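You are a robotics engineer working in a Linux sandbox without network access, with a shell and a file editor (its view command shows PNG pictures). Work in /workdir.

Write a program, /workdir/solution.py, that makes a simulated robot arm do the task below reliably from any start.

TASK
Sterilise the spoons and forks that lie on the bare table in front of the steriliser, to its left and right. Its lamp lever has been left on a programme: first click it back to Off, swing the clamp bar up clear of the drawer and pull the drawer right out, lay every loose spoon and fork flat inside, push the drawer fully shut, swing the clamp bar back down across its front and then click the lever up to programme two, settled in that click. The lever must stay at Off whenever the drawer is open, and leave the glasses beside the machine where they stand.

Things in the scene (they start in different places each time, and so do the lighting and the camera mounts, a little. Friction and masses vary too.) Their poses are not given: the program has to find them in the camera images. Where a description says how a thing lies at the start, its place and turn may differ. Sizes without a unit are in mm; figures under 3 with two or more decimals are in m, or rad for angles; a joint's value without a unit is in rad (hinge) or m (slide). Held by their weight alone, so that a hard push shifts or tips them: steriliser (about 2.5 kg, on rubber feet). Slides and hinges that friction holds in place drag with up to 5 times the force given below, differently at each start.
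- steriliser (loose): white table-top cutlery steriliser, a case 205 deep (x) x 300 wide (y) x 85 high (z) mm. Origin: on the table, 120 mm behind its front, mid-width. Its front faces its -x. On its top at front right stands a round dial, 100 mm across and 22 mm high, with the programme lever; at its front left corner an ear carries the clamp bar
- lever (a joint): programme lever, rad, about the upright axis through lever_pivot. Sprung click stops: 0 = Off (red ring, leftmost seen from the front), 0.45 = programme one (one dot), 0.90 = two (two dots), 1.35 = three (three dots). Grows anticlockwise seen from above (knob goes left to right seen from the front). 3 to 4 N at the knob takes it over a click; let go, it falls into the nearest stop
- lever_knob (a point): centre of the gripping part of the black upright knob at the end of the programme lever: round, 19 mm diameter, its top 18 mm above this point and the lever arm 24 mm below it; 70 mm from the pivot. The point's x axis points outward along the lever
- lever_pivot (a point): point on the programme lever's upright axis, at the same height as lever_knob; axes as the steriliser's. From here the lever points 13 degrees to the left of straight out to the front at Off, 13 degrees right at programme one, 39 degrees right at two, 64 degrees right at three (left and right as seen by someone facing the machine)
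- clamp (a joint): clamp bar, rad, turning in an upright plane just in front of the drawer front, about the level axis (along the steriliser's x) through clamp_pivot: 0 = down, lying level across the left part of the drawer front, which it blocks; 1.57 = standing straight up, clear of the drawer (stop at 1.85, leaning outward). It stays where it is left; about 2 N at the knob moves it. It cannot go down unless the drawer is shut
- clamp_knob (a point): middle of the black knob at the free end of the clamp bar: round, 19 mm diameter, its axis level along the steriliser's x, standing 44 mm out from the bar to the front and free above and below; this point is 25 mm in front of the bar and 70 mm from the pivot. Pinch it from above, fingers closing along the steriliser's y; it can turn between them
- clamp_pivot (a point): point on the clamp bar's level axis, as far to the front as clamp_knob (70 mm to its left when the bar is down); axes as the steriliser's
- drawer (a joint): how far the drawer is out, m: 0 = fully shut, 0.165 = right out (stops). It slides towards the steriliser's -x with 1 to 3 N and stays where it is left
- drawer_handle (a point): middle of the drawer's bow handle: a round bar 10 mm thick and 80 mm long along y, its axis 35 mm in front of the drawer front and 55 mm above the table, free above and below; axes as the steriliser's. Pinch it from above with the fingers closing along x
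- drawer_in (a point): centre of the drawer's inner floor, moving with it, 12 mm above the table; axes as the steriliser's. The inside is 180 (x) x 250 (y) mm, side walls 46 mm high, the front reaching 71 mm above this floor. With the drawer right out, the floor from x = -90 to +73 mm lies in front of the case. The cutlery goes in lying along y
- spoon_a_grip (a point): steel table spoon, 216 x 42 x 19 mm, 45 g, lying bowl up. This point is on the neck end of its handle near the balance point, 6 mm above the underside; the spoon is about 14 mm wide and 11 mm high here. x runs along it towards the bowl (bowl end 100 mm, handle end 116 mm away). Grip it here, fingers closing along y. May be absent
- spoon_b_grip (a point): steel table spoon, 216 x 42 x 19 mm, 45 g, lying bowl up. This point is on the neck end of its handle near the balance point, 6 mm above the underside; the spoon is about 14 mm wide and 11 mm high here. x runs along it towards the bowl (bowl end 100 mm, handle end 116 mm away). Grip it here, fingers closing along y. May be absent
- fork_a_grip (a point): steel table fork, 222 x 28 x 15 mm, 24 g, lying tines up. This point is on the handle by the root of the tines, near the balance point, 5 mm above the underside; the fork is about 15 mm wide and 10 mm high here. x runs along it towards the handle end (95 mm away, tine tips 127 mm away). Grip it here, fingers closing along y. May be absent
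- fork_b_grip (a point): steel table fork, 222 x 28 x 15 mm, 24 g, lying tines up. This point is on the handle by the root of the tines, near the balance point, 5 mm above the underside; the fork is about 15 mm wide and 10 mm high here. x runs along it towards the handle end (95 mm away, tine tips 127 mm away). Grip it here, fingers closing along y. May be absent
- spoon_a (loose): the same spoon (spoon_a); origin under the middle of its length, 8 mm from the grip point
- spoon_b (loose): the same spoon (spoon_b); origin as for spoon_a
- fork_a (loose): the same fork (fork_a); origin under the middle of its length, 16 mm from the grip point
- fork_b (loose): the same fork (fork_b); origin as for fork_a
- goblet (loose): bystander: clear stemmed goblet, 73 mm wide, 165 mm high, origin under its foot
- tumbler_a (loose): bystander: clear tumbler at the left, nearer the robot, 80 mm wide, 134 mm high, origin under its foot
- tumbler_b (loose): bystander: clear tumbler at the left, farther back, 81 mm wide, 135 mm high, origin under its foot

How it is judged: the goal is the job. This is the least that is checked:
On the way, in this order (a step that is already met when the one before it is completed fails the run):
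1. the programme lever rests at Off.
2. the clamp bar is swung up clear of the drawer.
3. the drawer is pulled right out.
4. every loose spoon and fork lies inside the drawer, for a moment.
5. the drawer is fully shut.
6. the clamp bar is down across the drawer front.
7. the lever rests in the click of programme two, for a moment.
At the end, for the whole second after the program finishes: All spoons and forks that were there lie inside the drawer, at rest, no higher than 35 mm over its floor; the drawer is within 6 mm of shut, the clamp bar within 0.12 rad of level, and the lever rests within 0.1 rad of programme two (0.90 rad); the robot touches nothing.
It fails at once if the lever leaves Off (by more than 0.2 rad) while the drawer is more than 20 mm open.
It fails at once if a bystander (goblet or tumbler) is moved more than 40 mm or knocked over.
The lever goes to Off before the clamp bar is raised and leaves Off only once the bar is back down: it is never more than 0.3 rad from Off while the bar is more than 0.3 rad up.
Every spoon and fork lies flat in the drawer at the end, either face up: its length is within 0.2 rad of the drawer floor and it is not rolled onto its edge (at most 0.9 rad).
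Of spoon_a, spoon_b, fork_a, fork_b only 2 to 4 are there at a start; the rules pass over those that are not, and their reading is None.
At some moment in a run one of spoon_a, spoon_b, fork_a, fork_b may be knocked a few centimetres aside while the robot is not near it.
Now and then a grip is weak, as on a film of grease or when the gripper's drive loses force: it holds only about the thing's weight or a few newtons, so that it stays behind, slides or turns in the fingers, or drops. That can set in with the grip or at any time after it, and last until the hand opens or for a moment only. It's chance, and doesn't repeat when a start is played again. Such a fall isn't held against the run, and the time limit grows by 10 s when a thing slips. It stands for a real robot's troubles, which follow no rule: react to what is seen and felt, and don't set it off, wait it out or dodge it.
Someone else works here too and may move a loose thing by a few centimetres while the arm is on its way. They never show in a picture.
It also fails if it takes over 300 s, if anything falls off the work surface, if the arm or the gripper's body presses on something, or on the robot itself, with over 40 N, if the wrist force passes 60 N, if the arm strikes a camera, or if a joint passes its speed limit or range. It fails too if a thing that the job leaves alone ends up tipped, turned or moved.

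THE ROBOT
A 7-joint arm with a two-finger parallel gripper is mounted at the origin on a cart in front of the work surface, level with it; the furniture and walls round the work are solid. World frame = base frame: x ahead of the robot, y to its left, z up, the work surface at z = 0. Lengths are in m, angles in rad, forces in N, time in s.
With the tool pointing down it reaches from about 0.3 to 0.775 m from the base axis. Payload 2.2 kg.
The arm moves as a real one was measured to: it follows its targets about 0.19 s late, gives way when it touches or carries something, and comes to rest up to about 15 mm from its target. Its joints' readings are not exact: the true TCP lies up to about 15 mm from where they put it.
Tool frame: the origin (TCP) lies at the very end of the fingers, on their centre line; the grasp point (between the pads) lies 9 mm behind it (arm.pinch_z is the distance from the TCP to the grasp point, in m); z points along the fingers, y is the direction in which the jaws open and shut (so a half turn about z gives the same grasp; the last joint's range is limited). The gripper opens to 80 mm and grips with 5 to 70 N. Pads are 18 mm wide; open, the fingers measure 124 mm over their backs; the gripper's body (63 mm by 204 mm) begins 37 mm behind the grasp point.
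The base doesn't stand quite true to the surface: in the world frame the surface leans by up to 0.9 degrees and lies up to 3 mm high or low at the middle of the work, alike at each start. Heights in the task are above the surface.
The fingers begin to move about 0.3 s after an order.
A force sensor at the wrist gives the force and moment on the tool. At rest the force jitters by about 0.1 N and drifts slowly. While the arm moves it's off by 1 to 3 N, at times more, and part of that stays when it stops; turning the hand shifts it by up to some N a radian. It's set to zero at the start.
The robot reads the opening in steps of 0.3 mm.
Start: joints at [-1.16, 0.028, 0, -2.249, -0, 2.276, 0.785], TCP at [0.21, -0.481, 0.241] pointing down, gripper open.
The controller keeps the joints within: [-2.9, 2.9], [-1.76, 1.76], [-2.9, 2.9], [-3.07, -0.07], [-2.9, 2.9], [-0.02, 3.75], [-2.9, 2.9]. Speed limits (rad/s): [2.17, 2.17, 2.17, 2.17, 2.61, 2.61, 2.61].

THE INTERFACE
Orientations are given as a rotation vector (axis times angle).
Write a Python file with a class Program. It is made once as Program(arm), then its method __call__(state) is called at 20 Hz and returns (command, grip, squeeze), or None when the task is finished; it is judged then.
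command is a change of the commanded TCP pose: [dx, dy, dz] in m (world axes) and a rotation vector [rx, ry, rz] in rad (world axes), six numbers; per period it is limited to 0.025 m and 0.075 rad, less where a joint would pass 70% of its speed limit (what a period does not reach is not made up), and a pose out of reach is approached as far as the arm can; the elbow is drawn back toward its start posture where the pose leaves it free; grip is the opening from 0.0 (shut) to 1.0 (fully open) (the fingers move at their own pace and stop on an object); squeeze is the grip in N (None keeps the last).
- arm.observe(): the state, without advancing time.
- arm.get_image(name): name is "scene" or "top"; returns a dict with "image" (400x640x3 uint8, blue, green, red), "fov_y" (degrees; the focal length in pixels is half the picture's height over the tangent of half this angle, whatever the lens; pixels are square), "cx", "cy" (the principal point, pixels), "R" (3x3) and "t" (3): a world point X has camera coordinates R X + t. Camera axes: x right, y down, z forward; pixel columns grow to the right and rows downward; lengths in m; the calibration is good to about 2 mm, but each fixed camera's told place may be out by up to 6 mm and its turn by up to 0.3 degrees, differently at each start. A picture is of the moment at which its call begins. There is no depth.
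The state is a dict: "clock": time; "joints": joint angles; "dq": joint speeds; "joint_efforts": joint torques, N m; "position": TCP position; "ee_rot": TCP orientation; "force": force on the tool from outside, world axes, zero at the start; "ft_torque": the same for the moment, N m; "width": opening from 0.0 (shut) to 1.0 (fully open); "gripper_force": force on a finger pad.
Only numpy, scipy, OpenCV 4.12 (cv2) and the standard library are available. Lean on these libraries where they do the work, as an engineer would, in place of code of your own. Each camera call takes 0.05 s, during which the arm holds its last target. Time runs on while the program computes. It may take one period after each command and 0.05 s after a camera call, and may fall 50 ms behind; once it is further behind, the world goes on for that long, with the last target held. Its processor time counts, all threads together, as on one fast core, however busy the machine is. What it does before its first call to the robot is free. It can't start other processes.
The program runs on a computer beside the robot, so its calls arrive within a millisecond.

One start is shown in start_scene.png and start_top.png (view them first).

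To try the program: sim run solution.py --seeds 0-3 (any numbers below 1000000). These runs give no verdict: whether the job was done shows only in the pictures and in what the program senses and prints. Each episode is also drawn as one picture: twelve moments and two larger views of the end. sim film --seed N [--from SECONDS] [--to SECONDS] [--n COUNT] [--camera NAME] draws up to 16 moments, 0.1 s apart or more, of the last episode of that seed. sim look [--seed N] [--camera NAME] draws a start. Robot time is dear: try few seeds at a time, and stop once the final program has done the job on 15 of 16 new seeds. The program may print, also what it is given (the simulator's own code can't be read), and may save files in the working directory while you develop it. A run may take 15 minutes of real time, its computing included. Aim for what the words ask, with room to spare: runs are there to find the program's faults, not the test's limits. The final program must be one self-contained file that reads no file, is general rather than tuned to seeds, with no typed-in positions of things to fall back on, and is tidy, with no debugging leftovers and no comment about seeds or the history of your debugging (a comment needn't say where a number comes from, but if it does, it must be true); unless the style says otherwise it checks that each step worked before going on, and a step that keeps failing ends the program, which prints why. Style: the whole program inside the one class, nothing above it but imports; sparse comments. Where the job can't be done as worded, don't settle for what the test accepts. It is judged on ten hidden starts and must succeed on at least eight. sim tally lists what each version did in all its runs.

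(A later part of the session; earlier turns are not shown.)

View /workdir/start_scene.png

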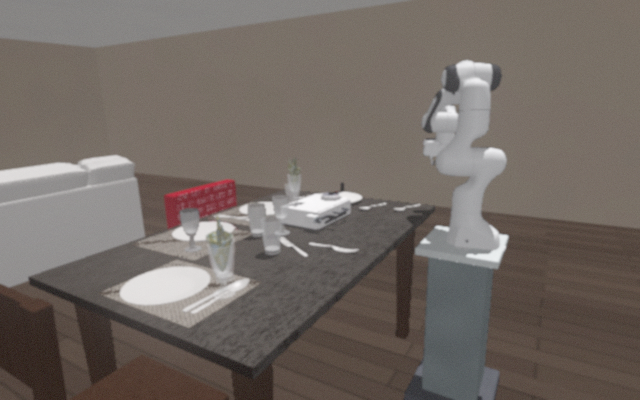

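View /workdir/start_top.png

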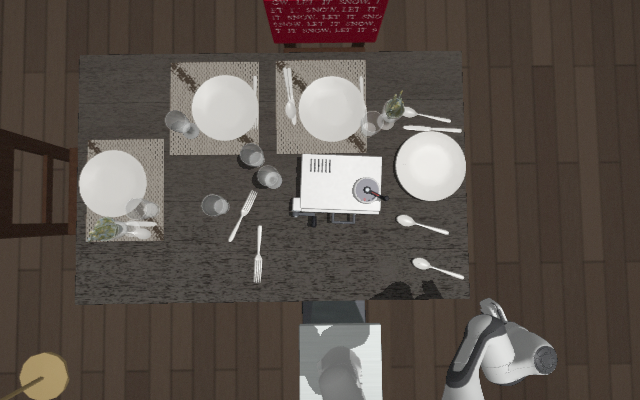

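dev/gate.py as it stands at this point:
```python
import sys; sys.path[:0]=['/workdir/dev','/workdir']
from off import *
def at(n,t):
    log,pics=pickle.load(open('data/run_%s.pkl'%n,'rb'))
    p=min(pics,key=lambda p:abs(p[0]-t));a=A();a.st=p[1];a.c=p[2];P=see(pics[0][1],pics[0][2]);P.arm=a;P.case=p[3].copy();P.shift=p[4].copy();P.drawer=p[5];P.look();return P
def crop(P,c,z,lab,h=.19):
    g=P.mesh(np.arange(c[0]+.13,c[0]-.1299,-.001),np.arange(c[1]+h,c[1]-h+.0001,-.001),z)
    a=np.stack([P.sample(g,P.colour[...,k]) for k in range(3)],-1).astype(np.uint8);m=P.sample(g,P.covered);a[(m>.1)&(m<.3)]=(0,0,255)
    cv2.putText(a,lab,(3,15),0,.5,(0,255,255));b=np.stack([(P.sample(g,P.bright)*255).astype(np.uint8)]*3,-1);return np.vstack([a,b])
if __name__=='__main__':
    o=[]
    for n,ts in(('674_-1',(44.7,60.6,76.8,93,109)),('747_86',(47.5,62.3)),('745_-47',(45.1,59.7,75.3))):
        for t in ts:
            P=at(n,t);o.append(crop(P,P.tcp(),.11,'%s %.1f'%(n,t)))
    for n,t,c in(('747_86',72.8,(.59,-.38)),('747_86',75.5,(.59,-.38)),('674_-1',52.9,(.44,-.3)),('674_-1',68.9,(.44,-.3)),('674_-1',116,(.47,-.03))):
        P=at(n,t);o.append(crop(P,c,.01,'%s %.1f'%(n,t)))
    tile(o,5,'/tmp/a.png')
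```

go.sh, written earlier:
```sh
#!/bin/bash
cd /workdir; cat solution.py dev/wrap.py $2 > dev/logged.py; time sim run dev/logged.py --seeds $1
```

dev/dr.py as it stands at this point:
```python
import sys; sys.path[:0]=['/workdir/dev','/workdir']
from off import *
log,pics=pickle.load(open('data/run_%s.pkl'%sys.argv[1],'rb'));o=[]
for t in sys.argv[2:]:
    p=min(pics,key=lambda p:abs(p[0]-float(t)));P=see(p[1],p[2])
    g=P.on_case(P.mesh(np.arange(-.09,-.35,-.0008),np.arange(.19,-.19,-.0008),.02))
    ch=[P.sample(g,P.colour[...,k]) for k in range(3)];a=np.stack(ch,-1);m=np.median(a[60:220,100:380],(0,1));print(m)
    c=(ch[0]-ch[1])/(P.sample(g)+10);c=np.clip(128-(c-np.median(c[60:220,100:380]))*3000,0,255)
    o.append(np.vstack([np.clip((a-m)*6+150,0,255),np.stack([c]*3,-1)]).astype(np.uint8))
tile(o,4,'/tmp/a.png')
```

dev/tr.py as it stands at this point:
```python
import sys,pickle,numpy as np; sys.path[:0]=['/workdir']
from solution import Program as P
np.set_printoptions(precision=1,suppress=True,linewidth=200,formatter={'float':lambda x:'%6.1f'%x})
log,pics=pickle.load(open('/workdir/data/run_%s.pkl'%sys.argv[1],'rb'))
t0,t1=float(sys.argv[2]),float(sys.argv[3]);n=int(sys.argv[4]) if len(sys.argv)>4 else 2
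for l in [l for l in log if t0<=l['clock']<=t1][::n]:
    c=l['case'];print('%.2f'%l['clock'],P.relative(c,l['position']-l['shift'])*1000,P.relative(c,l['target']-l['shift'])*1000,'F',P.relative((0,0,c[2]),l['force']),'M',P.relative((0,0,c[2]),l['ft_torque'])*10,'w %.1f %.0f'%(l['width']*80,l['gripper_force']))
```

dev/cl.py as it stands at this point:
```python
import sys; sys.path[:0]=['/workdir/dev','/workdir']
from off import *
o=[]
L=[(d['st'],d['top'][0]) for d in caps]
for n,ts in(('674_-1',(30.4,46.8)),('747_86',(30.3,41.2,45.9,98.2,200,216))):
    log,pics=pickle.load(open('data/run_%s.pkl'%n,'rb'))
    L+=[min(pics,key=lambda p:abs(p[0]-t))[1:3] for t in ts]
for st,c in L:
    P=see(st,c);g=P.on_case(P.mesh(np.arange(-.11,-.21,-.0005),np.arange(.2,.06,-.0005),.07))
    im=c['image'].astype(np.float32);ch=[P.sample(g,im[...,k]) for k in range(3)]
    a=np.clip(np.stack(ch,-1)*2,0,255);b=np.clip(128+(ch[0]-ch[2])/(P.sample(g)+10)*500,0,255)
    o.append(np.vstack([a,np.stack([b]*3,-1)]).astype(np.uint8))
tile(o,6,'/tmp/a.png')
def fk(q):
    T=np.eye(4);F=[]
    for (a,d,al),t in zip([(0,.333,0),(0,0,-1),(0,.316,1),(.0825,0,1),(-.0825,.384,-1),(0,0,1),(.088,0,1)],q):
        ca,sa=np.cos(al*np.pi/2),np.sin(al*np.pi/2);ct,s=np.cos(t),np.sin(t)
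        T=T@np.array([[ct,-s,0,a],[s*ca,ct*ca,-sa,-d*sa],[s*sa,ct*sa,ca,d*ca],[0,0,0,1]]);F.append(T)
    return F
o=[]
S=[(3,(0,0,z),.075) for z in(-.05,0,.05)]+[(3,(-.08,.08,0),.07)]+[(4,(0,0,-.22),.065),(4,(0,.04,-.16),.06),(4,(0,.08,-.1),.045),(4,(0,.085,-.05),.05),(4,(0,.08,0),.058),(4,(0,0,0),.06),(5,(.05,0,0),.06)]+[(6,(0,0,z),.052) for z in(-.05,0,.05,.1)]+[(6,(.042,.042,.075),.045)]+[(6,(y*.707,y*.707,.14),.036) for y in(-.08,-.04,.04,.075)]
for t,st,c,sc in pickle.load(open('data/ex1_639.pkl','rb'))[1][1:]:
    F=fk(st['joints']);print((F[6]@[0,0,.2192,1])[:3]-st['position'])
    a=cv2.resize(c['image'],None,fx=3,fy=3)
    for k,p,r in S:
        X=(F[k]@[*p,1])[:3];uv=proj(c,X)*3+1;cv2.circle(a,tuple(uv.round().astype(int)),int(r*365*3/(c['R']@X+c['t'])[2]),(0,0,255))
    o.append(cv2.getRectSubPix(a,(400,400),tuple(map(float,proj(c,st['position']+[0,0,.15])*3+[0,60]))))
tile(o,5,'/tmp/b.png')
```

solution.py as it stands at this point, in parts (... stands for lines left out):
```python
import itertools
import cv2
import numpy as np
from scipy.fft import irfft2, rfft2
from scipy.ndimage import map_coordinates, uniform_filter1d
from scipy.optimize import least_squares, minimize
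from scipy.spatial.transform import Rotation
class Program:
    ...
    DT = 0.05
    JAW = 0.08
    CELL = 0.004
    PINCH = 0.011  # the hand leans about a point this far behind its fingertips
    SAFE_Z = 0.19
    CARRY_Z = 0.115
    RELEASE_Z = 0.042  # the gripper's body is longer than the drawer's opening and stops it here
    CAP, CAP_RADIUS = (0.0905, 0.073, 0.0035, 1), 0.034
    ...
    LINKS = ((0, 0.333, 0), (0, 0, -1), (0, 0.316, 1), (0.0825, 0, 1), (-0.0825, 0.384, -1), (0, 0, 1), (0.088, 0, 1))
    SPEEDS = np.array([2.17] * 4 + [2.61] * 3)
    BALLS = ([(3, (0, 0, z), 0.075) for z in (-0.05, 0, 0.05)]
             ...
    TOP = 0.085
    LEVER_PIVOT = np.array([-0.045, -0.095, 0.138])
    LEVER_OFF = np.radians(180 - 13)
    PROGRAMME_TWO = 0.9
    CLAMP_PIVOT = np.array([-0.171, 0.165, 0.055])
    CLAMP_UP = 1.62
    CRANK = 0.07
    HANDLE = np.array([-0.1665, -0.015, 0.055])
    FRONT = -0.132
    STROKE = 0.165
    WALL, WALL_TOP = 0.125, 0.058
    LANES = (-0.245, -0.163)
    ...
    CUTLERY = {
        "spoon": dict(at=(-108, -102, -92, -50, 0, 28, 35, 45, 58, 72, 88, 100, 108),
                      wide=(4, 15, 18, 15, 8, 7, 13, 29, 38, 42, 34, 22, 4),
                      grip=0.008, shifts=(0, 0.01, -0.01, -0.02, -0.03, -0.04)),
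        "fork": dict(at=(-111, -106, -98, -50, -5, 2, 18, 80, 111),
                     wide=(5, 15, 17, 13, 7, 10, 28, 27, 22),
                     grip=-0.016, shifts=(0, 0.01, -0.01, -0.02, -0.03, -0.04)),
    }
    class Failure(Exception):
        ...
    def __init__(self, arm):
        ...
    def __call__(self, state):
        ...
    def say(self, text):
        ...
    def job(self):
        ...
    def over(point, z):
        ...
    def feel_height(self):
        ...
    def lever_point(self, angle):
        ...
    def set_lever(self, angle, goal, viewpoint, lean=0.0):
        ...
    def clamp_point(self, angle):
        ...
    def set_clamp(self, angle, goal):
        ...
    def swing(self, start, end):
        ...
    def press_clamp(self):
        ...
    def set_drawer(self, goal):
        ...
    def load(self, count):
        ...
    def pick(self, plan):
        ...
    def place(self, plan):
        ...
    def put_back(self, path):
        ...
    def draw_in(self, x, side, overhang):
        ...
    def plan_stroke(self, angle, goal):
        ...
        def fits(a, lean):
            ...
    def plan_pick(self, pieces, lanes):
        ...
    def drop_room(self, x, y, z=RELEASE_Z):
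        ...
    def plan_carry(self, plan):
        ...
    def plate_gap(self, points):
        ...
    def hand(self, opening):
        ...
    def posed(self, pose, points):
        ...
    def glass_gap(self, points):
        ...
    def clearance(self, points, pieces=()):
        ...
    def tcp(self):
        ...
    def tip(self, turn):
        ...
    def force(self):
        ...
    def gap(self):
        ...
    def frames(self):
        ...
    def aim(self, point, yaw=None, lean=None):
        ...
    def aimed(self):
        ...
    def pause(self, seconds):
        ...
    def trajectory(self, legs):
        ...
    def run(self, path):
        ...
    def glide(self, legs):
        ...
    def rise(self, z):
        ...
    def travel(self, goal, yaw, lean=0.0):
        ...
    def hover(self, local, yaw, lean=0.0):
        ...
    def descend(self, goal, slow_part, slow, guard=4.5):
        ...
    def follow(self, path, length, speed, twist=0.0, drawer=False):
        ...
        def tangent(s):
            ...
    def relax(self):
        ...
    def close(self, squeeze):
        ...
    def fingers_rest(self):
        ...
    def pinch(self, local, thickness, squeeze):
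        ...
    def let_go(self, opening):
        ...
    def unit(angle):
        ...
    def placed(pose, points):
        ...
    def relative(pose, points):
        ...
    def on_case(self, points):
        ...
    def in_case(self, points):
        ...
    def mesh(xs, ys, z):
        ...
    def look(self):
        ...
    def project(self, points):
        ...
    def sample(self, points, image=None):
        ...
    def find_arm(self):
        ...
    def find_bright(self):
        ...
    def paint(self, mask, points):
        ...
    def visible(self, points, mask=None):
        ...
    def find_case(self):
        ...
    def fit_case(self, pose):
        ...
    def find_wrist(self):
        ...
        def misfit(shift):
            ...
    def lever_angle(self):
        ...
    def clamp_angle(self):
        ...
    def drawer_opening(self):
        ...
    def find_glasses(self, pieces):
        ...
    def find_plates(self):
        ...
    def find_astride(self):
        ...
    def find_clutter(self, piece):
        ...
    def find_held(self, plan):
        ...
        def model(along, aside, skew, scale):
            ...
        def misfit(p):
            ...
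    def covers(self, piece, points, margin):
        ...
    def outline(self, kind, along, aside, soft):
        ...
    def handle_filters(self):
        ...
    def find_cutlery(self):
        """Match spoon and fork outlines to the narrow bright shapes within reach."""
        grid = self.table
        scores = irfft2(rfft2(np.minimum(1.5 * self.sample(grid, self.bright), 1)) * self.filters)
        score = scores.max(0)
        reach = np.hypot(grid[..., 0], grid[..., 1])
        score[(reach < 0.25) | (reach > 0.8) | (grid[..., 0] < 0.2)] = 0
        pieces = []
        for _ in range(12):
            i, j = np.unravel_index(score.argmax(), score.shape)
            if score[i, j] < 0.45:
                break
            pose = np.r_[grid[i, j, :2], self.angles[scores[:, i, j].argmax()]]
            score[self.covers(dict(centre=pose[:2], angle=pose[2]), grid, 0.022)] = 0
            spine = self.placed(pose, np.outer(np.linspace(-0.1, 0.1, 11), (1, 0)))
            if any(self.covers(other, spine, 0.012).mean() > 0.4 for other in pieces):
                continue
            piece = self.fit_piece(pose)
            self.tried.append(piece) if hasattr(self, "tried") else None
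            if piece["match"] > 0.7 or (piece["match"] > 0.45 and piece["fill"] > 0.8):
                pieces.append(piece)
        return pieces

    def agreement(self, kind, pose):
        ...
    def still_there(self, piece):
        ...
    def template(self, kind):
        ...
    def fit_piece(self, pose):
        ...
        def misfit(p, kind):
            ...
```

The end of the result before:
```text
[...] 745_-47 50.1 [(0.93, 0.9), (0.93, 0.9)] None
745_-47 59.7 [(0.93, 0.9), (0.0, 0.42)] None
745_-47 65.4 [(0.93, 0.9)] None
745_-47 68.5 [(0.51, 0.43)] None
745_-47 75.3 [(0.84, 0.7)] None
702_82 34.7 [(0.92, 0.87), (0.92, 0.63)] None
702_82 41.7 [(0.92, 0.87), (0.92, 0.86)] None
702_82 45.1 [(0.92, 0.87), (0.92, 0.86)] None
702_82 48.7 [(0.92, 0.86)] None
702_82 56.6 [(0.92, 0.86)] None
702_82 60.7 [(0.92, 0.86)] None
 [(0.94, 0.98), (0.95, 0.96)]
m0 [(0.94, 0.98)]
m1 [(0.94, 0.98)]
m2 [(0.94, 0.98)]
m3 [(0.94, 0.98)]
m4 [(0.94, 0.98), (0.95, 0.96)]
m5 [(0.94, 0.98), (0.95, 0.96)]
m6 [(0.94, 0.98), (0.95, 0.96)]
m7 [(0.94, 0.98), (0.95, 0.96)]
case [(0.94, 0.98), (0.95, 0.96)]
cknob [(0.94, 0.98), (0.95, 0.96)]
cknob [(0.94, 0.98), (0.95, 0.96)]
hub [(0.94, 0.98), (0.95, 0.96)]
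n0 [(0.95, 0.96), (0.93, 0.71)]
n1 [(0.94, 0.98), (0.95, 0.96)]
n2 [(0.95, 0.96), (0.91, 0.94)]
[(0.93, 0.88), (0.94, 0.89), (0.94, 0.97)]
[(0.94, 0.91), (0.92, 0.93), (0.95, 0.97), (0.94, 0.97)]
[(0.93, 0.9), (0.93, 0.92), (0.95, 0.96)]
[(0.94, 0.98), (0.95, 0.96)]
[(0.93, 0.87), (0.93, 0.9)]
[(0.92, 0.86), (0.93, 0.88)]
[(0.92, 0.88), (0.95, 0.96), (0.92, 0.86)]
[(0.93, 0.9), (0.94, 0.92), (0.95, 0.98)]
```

```bash
cd /workdir; sed -i 's/piece\["fill"\] > 0.8/piece["fill"] > 0.72/' solution.py; dev/go.sh 1,2,5,6 2>&1 | grep -v -e 'pinch gap' -e ' gap 0.00..$' 
```

```text
seed 1: ran (137.41 s, 1.21 s of it while the program computed)
  peaks (forces smoothed over 0.04 s; joint_speed as a share of its limit): {'wrist_N': 14.56, 'joint_speed': 0.71}; upsets: ['fork_a knocked at 45.5 s']
  printed:
    [  0.0 s] steriliser at [ 0.674 -0.002  0.095], lever at 0.89, 3 pieces
    [ 10.3 s] follow left 0.0008 drag [2.7 4.  5.3] 3.4 gap 0.0184 sink 0.0000
    [ 13.2 s] lever at -0.01
    [ 18.0 s] swing 0.00 0.66 -> 0.66 r 0.0705 F [-2.9 -1.4 -4.8] [4.4 1.5 3.3] give [ 0.0025 -0.0016 -0.0011]
    [ 24.8 s] swing 0.66 1.62 -> 1.60 r 0.0734 F [-3.9 -1.9 -4.6] [6.4 1.6 2.9] give [ 0.0051 -0.0017  0.0018]
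    [ 29.2 s] clamp bar at 1.60 case [ 0.674  -0.0008  0.0927]
    [ 34.6 s] follow left 0.0033 drag [4.9 5.2 5.7] 7.6 gap 0.0091 sink 0.0005
    [ 36.5 s] drawer 165 mm out, case [ 0.6739 -0.0008  0.0927]
    [ 36.5 s] spoon of 3 m 0.91 at [ 0.38  -0.295] open 0.065 along 0.008 room 0.029 lane 1 head -1
    [ 38.6 s] still 0.90 0.35
    [ 41.3 s] touch [ 0.38  -0.295 -0.004] shift [ 0.0037 -0.0157  0.0012]
    [ 42.5 s] carry [0.013]
    [ 44.7 s] held [ 0.0147  0.0021 -0.0254  1.0001] 10 cover 94 80 planned 0.008 cap -0.41 [ 0.002  -0.0107  0.0012]
    [ 50.3 s] fork of 2 m 0.93 at [ 0.431 -0.279] open 0.065 along -0.016 room 0.064 lane 0 head 1
    [ 52.5 s] still 0.00 0.08
    [ 55.3 s] touch [ 0.4312 -0.2794 -0.0034] shift [ 0.0044 -0.015   0.0012]
    [ 56.4 s] carry [0.013]
    [ 60.3 s] held [-0.0236 -0.0041  0.0472  0.972 ] 33 cover 228 190 planned -0.016 cap -0.42 [ 0.0033 -0.0118  0.0012]
    [ 65.7 s] fork of 1 m 0.93 at [0.495 0.32 ] open 0.065 along -0.046 room 0.021 lane 2 head -1
    [ 69.5 s] still 0.94 0.17
    [ 71.8 s] touch [0.4946 0.32   0.0063] shift [ 0.0085 -0.0053  0.0012]
    [ 72.9 s] gap 0.0106
    [ 72.9 s] carry [np.float64(-0.0081), np.float64(-0.0076), 0.011]
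    [ 79.6 s] held [-0.0471  0.0081  0.1415  1.0001] 24 cover 326 300 planned -0.046 cap -0.59 [ 0.0093 -0.0042  0.0012]
    [ 84.8 s] place [-0.1629  0.0467  0.0435] gap 0.0106
    [ 98.4 s] follow left 0.0009 drag [5.3 5.7 6.3] 5.2 gap 0.0106 sink 0.0137
    [100.2 s] drawer 1 mm out, case [6.753e-01 4.000e-04 8.640e-02]
    [110.6 s] swing 1.60 0.60 -> 0.62 r 0.0679 F [-5.9 -2.8 -6.5] [2.1 2.1 2.5] give [-0.0104  0.0045 -0.012 ]
    [118.2 s] swing 0.62 0.00 -> 0.05 r 0.0687 F [-5.4 -2.7 -6. ] [2.6 1.2 3.6] give [-0.0091 -0.     -0.012 ]
    [124.7 s] clamp knob -0 mm above level
    [133.1 s] follow left 0.0005 drag [1.7 2.9 4.3] 1.0 gap 0.0184 sink 0.0000
    [136.0 s] lever at 0.88
    [136.0 s] done
    log 674_-1 wall 428 looks 21 22
seed 2: ran (148.02 s, 2.57 s of it while the program computed)
  peaks (forces smoothed over 0.04 s; joint_speed as a share of its limit): {'wrist_N': 15.66, 'joint_speed': 0.64}; upsets: ['fork_b knocked at 69.8 s', 'spoon_a was moved 19 mm at 70.8 s']
  printed:
    [  0.0 s] steriliser at [ 0.747  0.086 -0.101], lever at 0.51, 4 pieces
    [ 11.2 s] follow left 0.0004 drag [2.7 3.9 4.7] 1.9 gap 0.0184 sink 0.0000
    [ 14.2 s] lever at 0.05
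    [ 19.3 s] swing 0.00 0.66 -> 0.66 r 0.0733 F [-3.  -2.7 -4.9] [4.9 1.  2.5] give [ 0.0044 -0.0034 -0.0028]
    [ 26.2 s] swing 0.66 1.62 -> 1.59 r 0.0752 F [-2.9 -1.6 -4.6] [4.8 1.2 4.5] give [ 0.0058 -0.0014  0.0016]
    [ 30.4 s] clamp bar at 1.62 case [ 0.7475  0.0868 -0.1042]
    [ 35.8 s] follow left 0.0025 drag [2.6 2.9 3.4] 5.4 gap 0.0091 sink -0.0014
    [ 37.6 s] drawer 165 mm out, case [ 0.7474  0.0868 -0.103 ]
    [ 37.6 s] spoon of 4 m 0.95 at [0.394 0.418] open 0.065 along 0.008 room 0.021 lane 0 head 1
    [ 41.4 s] still 0.95 0.60
    [ 43.8 s] touch [0.3935 0.4177 0.0047] shift [ 0.0011 -0.0014  0.0034]
    [ 44.9 s] carry [0.013]
    [ 47.6 s] held [ 9.9000e-03 -5.0000e-04  3.9000e-03  1.0219e+00] 15 cover 171 137 planned 0.008 cap -0.40 [-0.0006 -0.0034  0.0034]
    [ 52.7 s] fork of 3 m 0.92 at [0.395 0.491] open 0.065 along -0.016 room 0.116 lane 2 head 1
    [ 56.5 s] still 0.91 0.67
    [ 58.8 s] touch [0.3947 0.4905 0.0062] shift [ 0.0008 -0.0016  0.0034]
    [ 60.0 s] carry [0.013]
    [ 62.7 s] held [-0.0154 -0.0022  0.0019  1.0002] 20 cover 216 163 planned -0.016 cap -0.39 [-0.0006 -0.0031  0.0034]
    [ 68.6 s] spoon of 2 m 0.94 at [ 0.581 -0.372] open 0.026 along 0.008 room 0.018 lane 1 head -1
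    [ 71.5 s] still -0.27 0.10
    [ 71.5 s] the piece has moved
    [ 74.0 s] spoon of 2 m 0.93 at [ 0.592 -0.391] open 0.026 along 0.018 room 0.009 lane 1 head -1
    [ 76.7 s] still 0.00 0.04
    [ 79.7 s] touch [ 0.5924 -0.3915 -0.0051] shift [-0.0032 -0.0046  0.0034]
    [ 80.5 s] carry [0.013]
    [ 83.5 s] held [ 9.1000e-03  4.0000e-04 -7.5300e-02  1.0161e+00] 20 cover 205 178 planned 0.018 cap -0.40 [-0.0032 -0.0076  0.0034]
    [ 89.3 s] fork of 1 m 0.94 at [ 0.464 -0.386] open 0.065 along -0.016 room 0.100 lane 3 head -1
    [ 92.2 s] still 0.95 0.10
    [ 95.1 s] touch [ 0.4642 -0.3865 -0.0057] shift [-0.0043 -0.0035  0.0034]
    [ 96.3 s] carry [0.013]
    [ 98.7 s] held [-0.0242  0.0056 -0.0257  1.0055] 18 cover 264 236 planned -0.016 cap -0.41 [-0.0006 -0.007   0.0034]
    [114.4 s] follow left 0.0029 drag [2.7 3.  3.3] 5.9 gap 0.0091 sink -0.0008
    [116.2 s] drawer 2 mm out, case [ 0.7475  0.0867 -0.1013]
    [125.8 s] swing 1.60 0.60 -> 0.56 r 0.0666 F [-5.  -1.6 -5.3] [4.1 3.8 4.5] give [-0.005   0.012  -0.0025]
    [131.9 s] swing 0.56 0.00 -> -0.01 r 0.0677 F [-4.7 -0.9 -4.6] [3.7 3.9 4.6] give [-0.0038  0.012   0.0016]
    [137.3 s] clamp knob 0 mm above level
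    [143.9 s] follow left 0.0006 drag [1.4 3.9 5. ] -1.3 gap 0.0184 sink 0.0000
    [146.7 s] lever at 0.95
    [146.7 s] done
    log 747_86 wall 603 looks 26 46
seed 5: ran (115.57 s, 1.12 s of it while the program computed)
  peaks (forces smoothed over 0.04 s; joint_speed as a share of its limit): {'wrist_N': 14.01, 'joint_speed': 0.69}; upsets: ['fork_b knocked at 70.7 s']
  printed:
    [  0.0 s] steriliser at [ 0.664  0.102 -0.055], lever at 0.43, 2 pieces
    [ 10.6 s] follow left -0.0002 drag [3.6 4.2 4.7] -0.2 gap 0.0184 sink 0.0000
    [ 13.5 s] lever at -0.01
    [ 18.2 s] swing 0.00 0.66 -> 0.65 r 0.0721 F [-2.4 -1.8 -4.7] [4.1 1.5 2.8] give [ 0.0045 -0.0018 -0.0023]
    [ 25.0 s] swing 0.65 1.62 -> 1.61 r 0.0743 F [-3.3 -1.3 -5.1] [4.5 1.5 3.9] give [ 0.0051 -0.0002  0.0009]
    [ 29.2 s] clamp bar at 1.62 case [ 0.6644  0.1027 -0.0579]
    [ 34.7 s] follow left 0.0027 drag [2.4 3.  3.3] 5.4 gap 0.0091 sink -0.0001
    [ 36.5 s] drawer 164 mm out, case [ 0.6643  0.1027 -0.0579]
    [ 36.5 s] fork of 2 m 0.92 at [0.505 0.391] open 0.065 along -0.026 room 0.000 lane 1 head -1
    [ 39.0 s] still 0.89 0.69
    [ 41.3 s] touch [0.5046 0.3899 0.0056] shift [0.0041 0.0009 0.0029]
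    [ 42.5 s] carry [np.float64(-0.0102), np.float64(-0.0107), np.float64(0.0036)]
    [ 46.4 s] held [-0.0272  0.003  -0.0372  0.9999] 26 cover 320 286 planned -0.026 cap -0.44 [ 0.002  -0.0003  0.0029]
    [ 52.4 s] fork of 1 m 0.93 at [ 0.468 -0.315] open 0.065 along -0.016 room 0.058 lane 0 head 1
    [ 55.1 s] still 0.00 0.00
    [ 57.9 s] touch [ 0.468  -0.3151 -0.005 ] shift [ 0.0019 -0.0059  0.0029]
    [ 59.1 s] carry [0.013]
    [ 62.9 s] held [-0.0243 -0.0014  0.0365  0.9855] 22 cover 217 187 planned -0.016 cap -0.30 [ 0.0019 -0.0059  0.0029]
    [ 80.6 s] follow left 0.0006 drag [3.  3.5 4.1] 3.0 gap 0.0091 sink -0.0009
    [ 82.4 s] drawer 1 mm out, case [ 0.6652  0.1015 -0.0418]
    [ 92.2 s] swing 1.58 0.59 -> 0.55 r 0.0684 F [-4.2 -2.2 -5.5] [3.7 6.  4.2] give [-0.0044  0.012  -0.0015]
    [ 98.7 s] swing 0.55 0.00 -> -0.02 r 0.0684 F [-3.4 -3.  -4.7] [3.6 6.7 3.7] give [-0.0017  0.012  -0.0011]
    [104.5 s] clamp knob -0 mm above level
    [111.4 s] follow left 0.0001 drag [0.8 2.8 5.6] -3.8 gap 0.0186 sink 0.0000
    [114.2 s] lever at 0.89
    [114.2 s] done
    log 664_102 wall 328 looks 18 23
seed 6: ran (115.29 s, 1.34 s of it while the program computed)
  peaks (forces smoothed over 0.04 s; joint_speed as a share of its limit): {'wrist_N': 14.16, 'joint_speed': 0.67}; upsets: ['spoon_a knocked at 21.8 s']
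  printed:
    [  0.0 s] steriliser at [ 0.681  0.102 -0.029], lever at 1.35, 2 pieces
    [ 12.4 s] follow left 0.0007 drag [1.6 2.7 4.9] -0.0 gap 0.0184 sink 0.0000
    [ 15.4 s] lever at 0.02
    [ 20.2 s] swing 0.00 0.66 -> 0.65 r 0.0718 F [-3.2 -1.6 -5. ] [4.1 1.7 4.1] give [ 0.004  -0.003  -0.0031]
    [ 27.0 s] swing 0.65 1.62 -> 1.60 r 0.0747 F [-2.8 -1.3 -5. ] [4.2 1.1 4.1] give [ 0.006  -0.003   0.0019]
    [ 31.2 s] clamp bar at 1.60 case [ 0.6808  0.1021 -0.0313]
    [ 34.0 s] pinch blocked [0.0004 0.0002 0.0019] f [-2.6 -0.6  4.4]
    [ 37.5 s] follow left 0.0020 drag [2.6 3.1 3.4] 5.8 gap 0.0091 sink -0.0008
    [ 39.3 s] drawer 166 mm out, case [ 0.6807  0.1022 -0.031 ]
    [ 39.3 s] spoon of 2 m 0.93 at [ 0.547 -0.132] open 0.065 along 0.018 room 0.001 lane 0 head 1
    [ 41.7 s] still 0.93 0.30
    [ 44.4 s] touch [ 0.5468 -0.1314 -0.0024] shift [ 0.002  -0.0026  0.003 ]
    [ 45.6 s] carry [np.float64(0.0092), np.float64(0.0069), np.float64(0.0033)]
    [ 48.8 s] held [ 0.018  -0.0033  0.0031  0.9954] 7 cover 120 96 planned 0.018 cap -0.26 [ 0.002  -0.0026  0.003 ]
    [ 55.5 s] fork of 1 m 0.92 at [0.444 0.397] open 0.065 along -0.016 room 0.039 lane 1 head -1
    [ 57.9 s] still 0.95 0.25
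    [ 60.3 s] touch [0.4445 0.3973 0.0046] shift [0.0065 0.0025 0.003 ]
    [ 61.5 s] carry [0.013]
    [ 64.3 s] held [-0.0212  0.0022 -0.0571  0.9965] 32 cover 311 243 planned -0.016 cap -0.39 [0.0049 0.0013 0.003 ]
    [ 80.7 s] follow left 0.0026 drag [2.6 3.2 3.5] 5.6 gap 0.0091 sink -0.0015
    [ 82.5 s] drawer 1 mm out, case [ 0.6813  0.1013 -0.0215]
    [ 92.2 s] swing 1.60 0.60 -> 0.55 r 0.0661 F [-4.8 -2.2 -5. ] [3.5 5.3 3.6] give [-0.0052  0.012  -0.0025]
    [ 98.6 s] swing 0.55 0.00 -> -0.01 r 0.0679 F [-3.7 -0.3 -4.3] [3.5 5.9 3.8] give [-0.0028  0.012   0.0004]
    [104.3 s] clamp knob -0 mm above level
    [111.0 s] follow left 0.0007 drag [1.  2.9 5.7] -1.9 gap 0.0186 sink 0.0000
    [113.9 s] lever at 0.90
    [113.9 s] done
    log 680_101 wall 339 looks 18 25
seed 1 drawn, picture: /workdir/pics/film_22_1.png
seed 2 drawn, picture: /workdir/pics/film_22_2.png
seed 5 drawn, picture: /workdir/pics/film_22_5.png
seed 6 drawn, picture: /workdir/pics/film_22_6.png
4 run

real	10m36.273s
user	0m0.032s
sys	0m0.019s
```

```bash
cd /workdir; cat > dev/ds.py <<'E'
import sys,pickle,numpy as np
from scipy.spatial.transform import Rotation as Ro
np.set_printoptions(precision=2,suppress=True,linewidth=200)
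for n in sys.argv[1:]:
    log,pics=pickle.load(open('/workdir/data/run_%s.pkl'%n,'rb'));T=np.array([l['clock'] for l in log]);print(n)
    ev=[]
    for p in pics:
        l=log[min(np.searchsorted(T,p[0]-.01),len(T)-1)];ev.append((p[0],'look err %s q %s'%(((p[1]['position']-l['target'])*1000).round(0),p[1]['joints'])))
    dq=np.array([l['dq'] for l in log])/np.array([2.17]*4+[2.61]*3);m=np.abs(dq).max(1)
    for i in range(2,len(m)-8):
        if m[i]>.56 and m[i]==m[max(0,i-8):i+8].max():ev.append((T[i],'   fast %s q %s'%(dq[i],log[i]['joints'])))
    for t,e in sorted(ev):print('%.1f'%t,e)
E
python3 dev/ds.py 674_-1 664_102 680_101
```

```bash
cd /workdir; cat > dev/fin.py <<'E'
import sys; sys.path[:0]=['/workdir/dev','/workdir']
from gate import *
o=[];g=[]
for n in sys.argv[1:]:
    log,pics=pickle.load(open('data/run_%s.pkl'%n,'rb'))
    side=[p for p in pics if p[5]>.1 and abs(Program.relative(p[3],p[1]['position'])[1]+.31)<.025 and p[1]['position'][2]>.17]
    if side:
        P=at(n,side[-1][0]);G=P.on_case(P.mesh(np.arange(-.09,-.35,-.0008),np.arange(.19,-.19,-.0008),.02))
        a=np.stack([P.sample(G,P.colour[...,k]) for k in range(3)],-1);m=np.percentile(a[60:220,100:380],60);a=np.clip((a-m)*2.5+170,0,255).astype(np.uint8);cv2.putText(a,n,(3,320),0,.5,(0,255,255));o.append(a)
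    for p in pics:
        if p[5]>.1 and abs(p[1]['position'][2]-.118)<.008 and p[1]['width']<.3 and abs(Program.relative(p[3],p[1]['position'])[1])>.2:
            P=at(n,p[0]);g.append(crop(P,P.tcp(),.12,'%s %.1f'%(n,p[0]))[:260])
tile(o,4,'/tmp/a.png');tile(g,5,'/tmp/b.png')
E
python3 dev/fin.py 674_-1 747_86 664_102 680_101
```

View /tmp/a.png

View /tmp/b.png

```text
674_-1
0.0 look err [-1. -2.  0.] q [-1.16  0.03  0.   -2.25  0.    2.28  0.79]
3.0 look err [-14.  -3.   5.] q [-0.32  0.38  0.3  -2.08 -0.16  2.43  0.78]
6.6 look err [-1. -0.  3.] q [-0.35  0.36  0.09 -1.97 -0.07  2.34 -0.18]
13.2 look err [-3. -3.  8.] q [-0.04  0.15  0.13 -2.36  0.28  2.47  0.56]
27.0    fast [-0.18 -0.11 -0.05 -0.18  0.08  0.28 -0.64] q [ 0.42  0.12 -0.19 -2.35 -0.56  2.48  0.94]
29.2 look err [-4.  1.  6.] q [ 0.07  0.17 -0.14 -2.34  0.01  2.5  -0.95]
36.5 look err [ 8.  2. -3.] q [-0.11 -0.19 -0.04 -2.84  0.    2.68 -1.03]
38.6 look err [-2. 12.  5.] q [-0.44  0.15 -0.22 -2.44  0.03  2.58 -1.3 ]
44.1    fast [-0.38  0.08  0.45  0.03  0.51  0.14 -0.61] q [-0.85  0.25  0.23 -2.41  0.48  2.88 -1.86]
44.7 look err [-4.  2.  0.] q [-1.11  0.34  0.51 -2.34  0.8   2.93 -2.28]
45.5    fast [ 0.52 -0.17 -0.27 -0.2  -0.49 -0.    0.69] q [-0.71  0.24  0.31 -2.5   0.43  2.94 -1.73]
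50.3 look err [10. -2. -4.] q [-0.15  0.16  0.05 -2.45 -0.04  2.63 -0.96]
52.5 look err [-2. 10.  6.] q [-0.43  0.22 -0.15 -2.33  0.03  2.54 -1.5 ]
60.3 look err [ 5. -2. -6.] q [-0.63  0.34  0.04 -2.27  1.07  2.8   0.65]
61.0    fast [ 0.43 -0.14 -0.17 -0.23 -0.51  0.02  0.71] q [-0.46  0.26  0.02 -2.43  0.73  2.89  1.14]
65.7 look err [10. -4. -5.] q [-0.11  0.08 -0.03 -2.57  0.04  2.67  2.14]
69.5 look err [ -7. -14.   6.] q [ 0.34  0.38  0.21 -2.08 -0.11  2.44 -0.37]
76.2    fast [ 0.04 -0.06  0.02 -0.18 -0.17  0.26  0.64] q [ 0.6   0.05 -0.03 -2.52  0.45  2.87  1.59]
76.7    fast [-0.07 -0.02 -0.   -0.06 -0.53  0.06  0.66] q [ 0.59  0.01 -0.02 -2.61  0.09  3.02  2.24]
77.4    fast [-0.69 -0.02  0.69 -0.01  0.    0.01  0.03] q [-0.03 -0.02  0.54 -2.64 -0.39  3.04  2.87]
77.9    fast [-0.67 -0.03  0.69 -0.02  0.05  0.04 -0.  ] q [-0.71 -0.04  1.24 -2.65 -0.34  3.07  2.88]
79.6 look err [ 6.  2. 20.] q [-1.8  -0.18  2.36 -2.68 -0.12  3.23  2.76]
86.6 look err [16.  3. 15.] q [-1.92 -0.64  1.9  -2.22  0.93  2.21  1.58]
88.8 look err [ 1.  2. 21.] q [-2.77 -0.68  1.99 -1.84  0.74  1.95  1.14]
90.5    fast [ 0.67  0.1  -0.54 -0.22 -0.04  0.08 -0.42] q [-1.89 -0.3   1.49 -2.35  0.26  2.24 -0.06]
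92.3 look err [ 3.  5. 25.] q [-0.68 -0.35  0.65 -2.88  0.23  2.62 -1.32]
100.2 look err [15.  2. 15.] q [-0.11  0.18  0.06 -2.32 -0.21  2.55 -0.94]
103.5 look err [ 8. -1. 18.] q [ 0.36  0.26  0.06 -2.09 -0.53  2.01  1.25]
127.2 look err [ 6.  3. 18.] q [-0.04  0.32 -0.12 -1.96 -0.01  2.19  0.59]
136.0 look err [14.  2. 15.] q [-0.02  0.06  0.03 -2.29 -0.07  2.24  0.53]
664_102
0.0 look err [-1. -2.  0.] q [-1.16  0.03  0.   -2.25  0.    2.28  0.79]
3.5 look err [-14.  -9.   4.] q [-0.15  0.39  0.34 -2.08 -0.18  2.43  1.14]
6.8 look err [ 7. -3. -0.] q [-0.07  0.22  0.07 -2.17 -0.04  2.37  0.67]
13.5 look err [-1. -2.  7.] q [ 0.19  0.21  0.16 -2.29  0.25  2.55  0.98]
27.4    fast [-0.17 -0.16 -0.   -0.25  0.09  0.24 -0.62] q [ 0.59  0.21 -0.17 -2.2  -0.41  2.41  0.92]
29.2 look err [-1. -3.  8.] q [ 0.3   0.15 -0.11 -2.35 -0.    2.49 -0.53]
36.5 look err [ 8.  3. -3.] q [ 0.31 -0.2  -0.   -2.85  0.01  2.67 -0.43]
39.0 look err [-5. -8.  5.] q [ 0.54  0.5   0.11 -1.88 -0.06  2.36 -1.4 ]
44.6    fast [ 0.21 -0.08 -0.17 -0.2  -0.16  0.23  0.62] q [ 0.76  0.32 -0.07 -2.07  0.01  2.62 -0.76]
46.4 look err [-1. -3. -1.] q [ 1.18  0.42 -0.44 -2.21 -0.65  2.84  0.68]
47.3    fast [-0.43 -0.19  0.2  -0.23  0.39 -0.01 -0.6 ] q [ 0.8   0.26 -0.26 -2.43 -0.32  2.86  0.13]
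52.4 look err [10.  3. -3.] q [ 0.31  0.26 -0.05 -2.29  0.03  2.57 -0.52]
55.1 look err [-1.  9.  5.] q [-0.34  0.33 -0.24 -2.16  0.1   2.47 -1.34]
62.4    fast [ 0.07 -0.04  0.14 -0.06  0.65  0.26 -0.  ] q [-0.44  0.13  0.07 -2.58  1.29  2.89  0.49]
62.9 look err [-0. -0. -7.] q [-0.38  0.12  0.11 -2.59  1.74  3.03  0.4 ]
64.0    fast [ 0.13 -0.05 -0.16 -0.1  -0.68  0.    0.67] q [-0.15  0.07  0.08 -2.76  0.76  3.13  1.57]
69.6 look err [  9. -15.  -5.] q [ 0.15  0.04  0.02 -2.63 -0.03  2.71  2.65]
71.6 look err [ -2. -18.  -0.] q [-0.18  0.02 -0.27 -2.41  0.01  2.48  1.93]
74.8 look err [ -3. -22.   7.] q [ 0.3  -0.25 -0.07 -2.87 -0.02  2.59 -0.47]
82.4 look err [  8. -12.  -2.] q [ 0.17  0.19 -0.02 -2.33  0.01  2.52 -0.59]
85.6 look err [  3. -21.   0.] q [ 0.61  0.39 -0.04 -1.94 -0.42  2.01  1.61]
107.0 look err [ -6. -15.   4.] q [ 0.12  0.19 -0.12 -2.22  0.05  2.41  1.02]
114.2 look err [  4. -16.  -2.] q [ 0.09  0.01  0.12 -2.41  0.02  2.41  0.98]
680_101
0.0 look err [-1. -2.  0.] q [-1.16  0.03  0.   -2.25 -0.    2.28  0.79]
3.6 look err [-14.  -3.   4.] q [-0.14  0.43  0.33 -2.02 -0.19  2.4   1.13]
7.4 look err [ 6. -2.  5.] q [-0.21  0.35  0.13 -1.97 -0.08  2.32 -0.34]
15.4 look err [-3. -1.  7.] q [ 0.21  0.24  0.13 -2.25  0.25  2.52  0.95]
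29.4    fast [-0.18 -0.15  0.01 -0.24  0.11  0.23 -0.64] q [ 0.58  0.24 -0.18 -2.17 -0.4   2.41  0.87]
31.2 look err [-1. -3.  7.] q [ 0.26  0.19 -0.08 -2.3  -0.    2.48 -0.57]
39.3 look err [ 8.  2. -3.] q [ 0.28 -0.16  0.   -2.81  0.    2.66 -0.49]
41.7 look err [-2.  4.  6.] q [-0.07  0.32 -0.16 -2.17  0.06  2.47 -0.04]
48.2    fast [-0.03 -0.04  0.12 -0.06  0.65  0.22 -0.13] q [-0.38  0.18  0.08 -2.52  1.2   2.93  0.66]
48.8 look err [ 1. -0. -7.] q [-0.38  0.17  0.12 -2.53  1.63  3.03  0.5 ]
49.6    fast [ 0.2  -0.05 -0.12 -0.13 -0.6   0.    0.66] q [-0.2   0.14  0.12 -2.64  1.12  3.12  1.17]
55.5 look err [  9. -10.  -4.] q [ 0.27  0.1  -0.01 -2.54 -0.    2.67  2.66]
57.9 look err [ -6. -22.   5.] q [ 0.53  0.38  0.17 -2.09 -0.06  2.45  1.71]
64.3 look err [  6. -10.  -4.] q [ 0.83  0.4  -0.13 -2.18 -0.87  2.79  0.79]
65.1    fast [-0.42 -0.16  0.19 -0.22  0.47  0.   -0.66] q [ 0.54  0.27 -0.04 -2.4  -0.46  2.84  0.17]
71.0 look err [ 11. -13.  -3.] q [ 0.21  0.29  0.   -2.24 -0.03  2.53 -0.57]
73.2 look err [ -1. -18.   1.] q [-0.2   0.1  -0.23 -2.31 -0.    2.41 -1.23]
75.2 look err [ -5. -19.   7.] q [ 0.07 -0.21  0.17 -2.84  0.07  2.6  -0.59]
82.5 look err [  9. -13.  -2.] q [ 0.13  0.23  0.01 -2.28 -0.03  2.51 -0.59]
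85.7 look err [  0. -17.   0.] q [ 0.63  0.42 -0.07 -1.89 -0.42  2.01  1.58]
106.7 look err [ -1. -17.   3.] q [ 0.12  0.24 -0.11 -2.15  0.04  2.39  1.02]
113.9 look err [  4. -13.  -2.] q [ 0.12  0.06  0.1  -2.36  0.    2.4   0.99]
```

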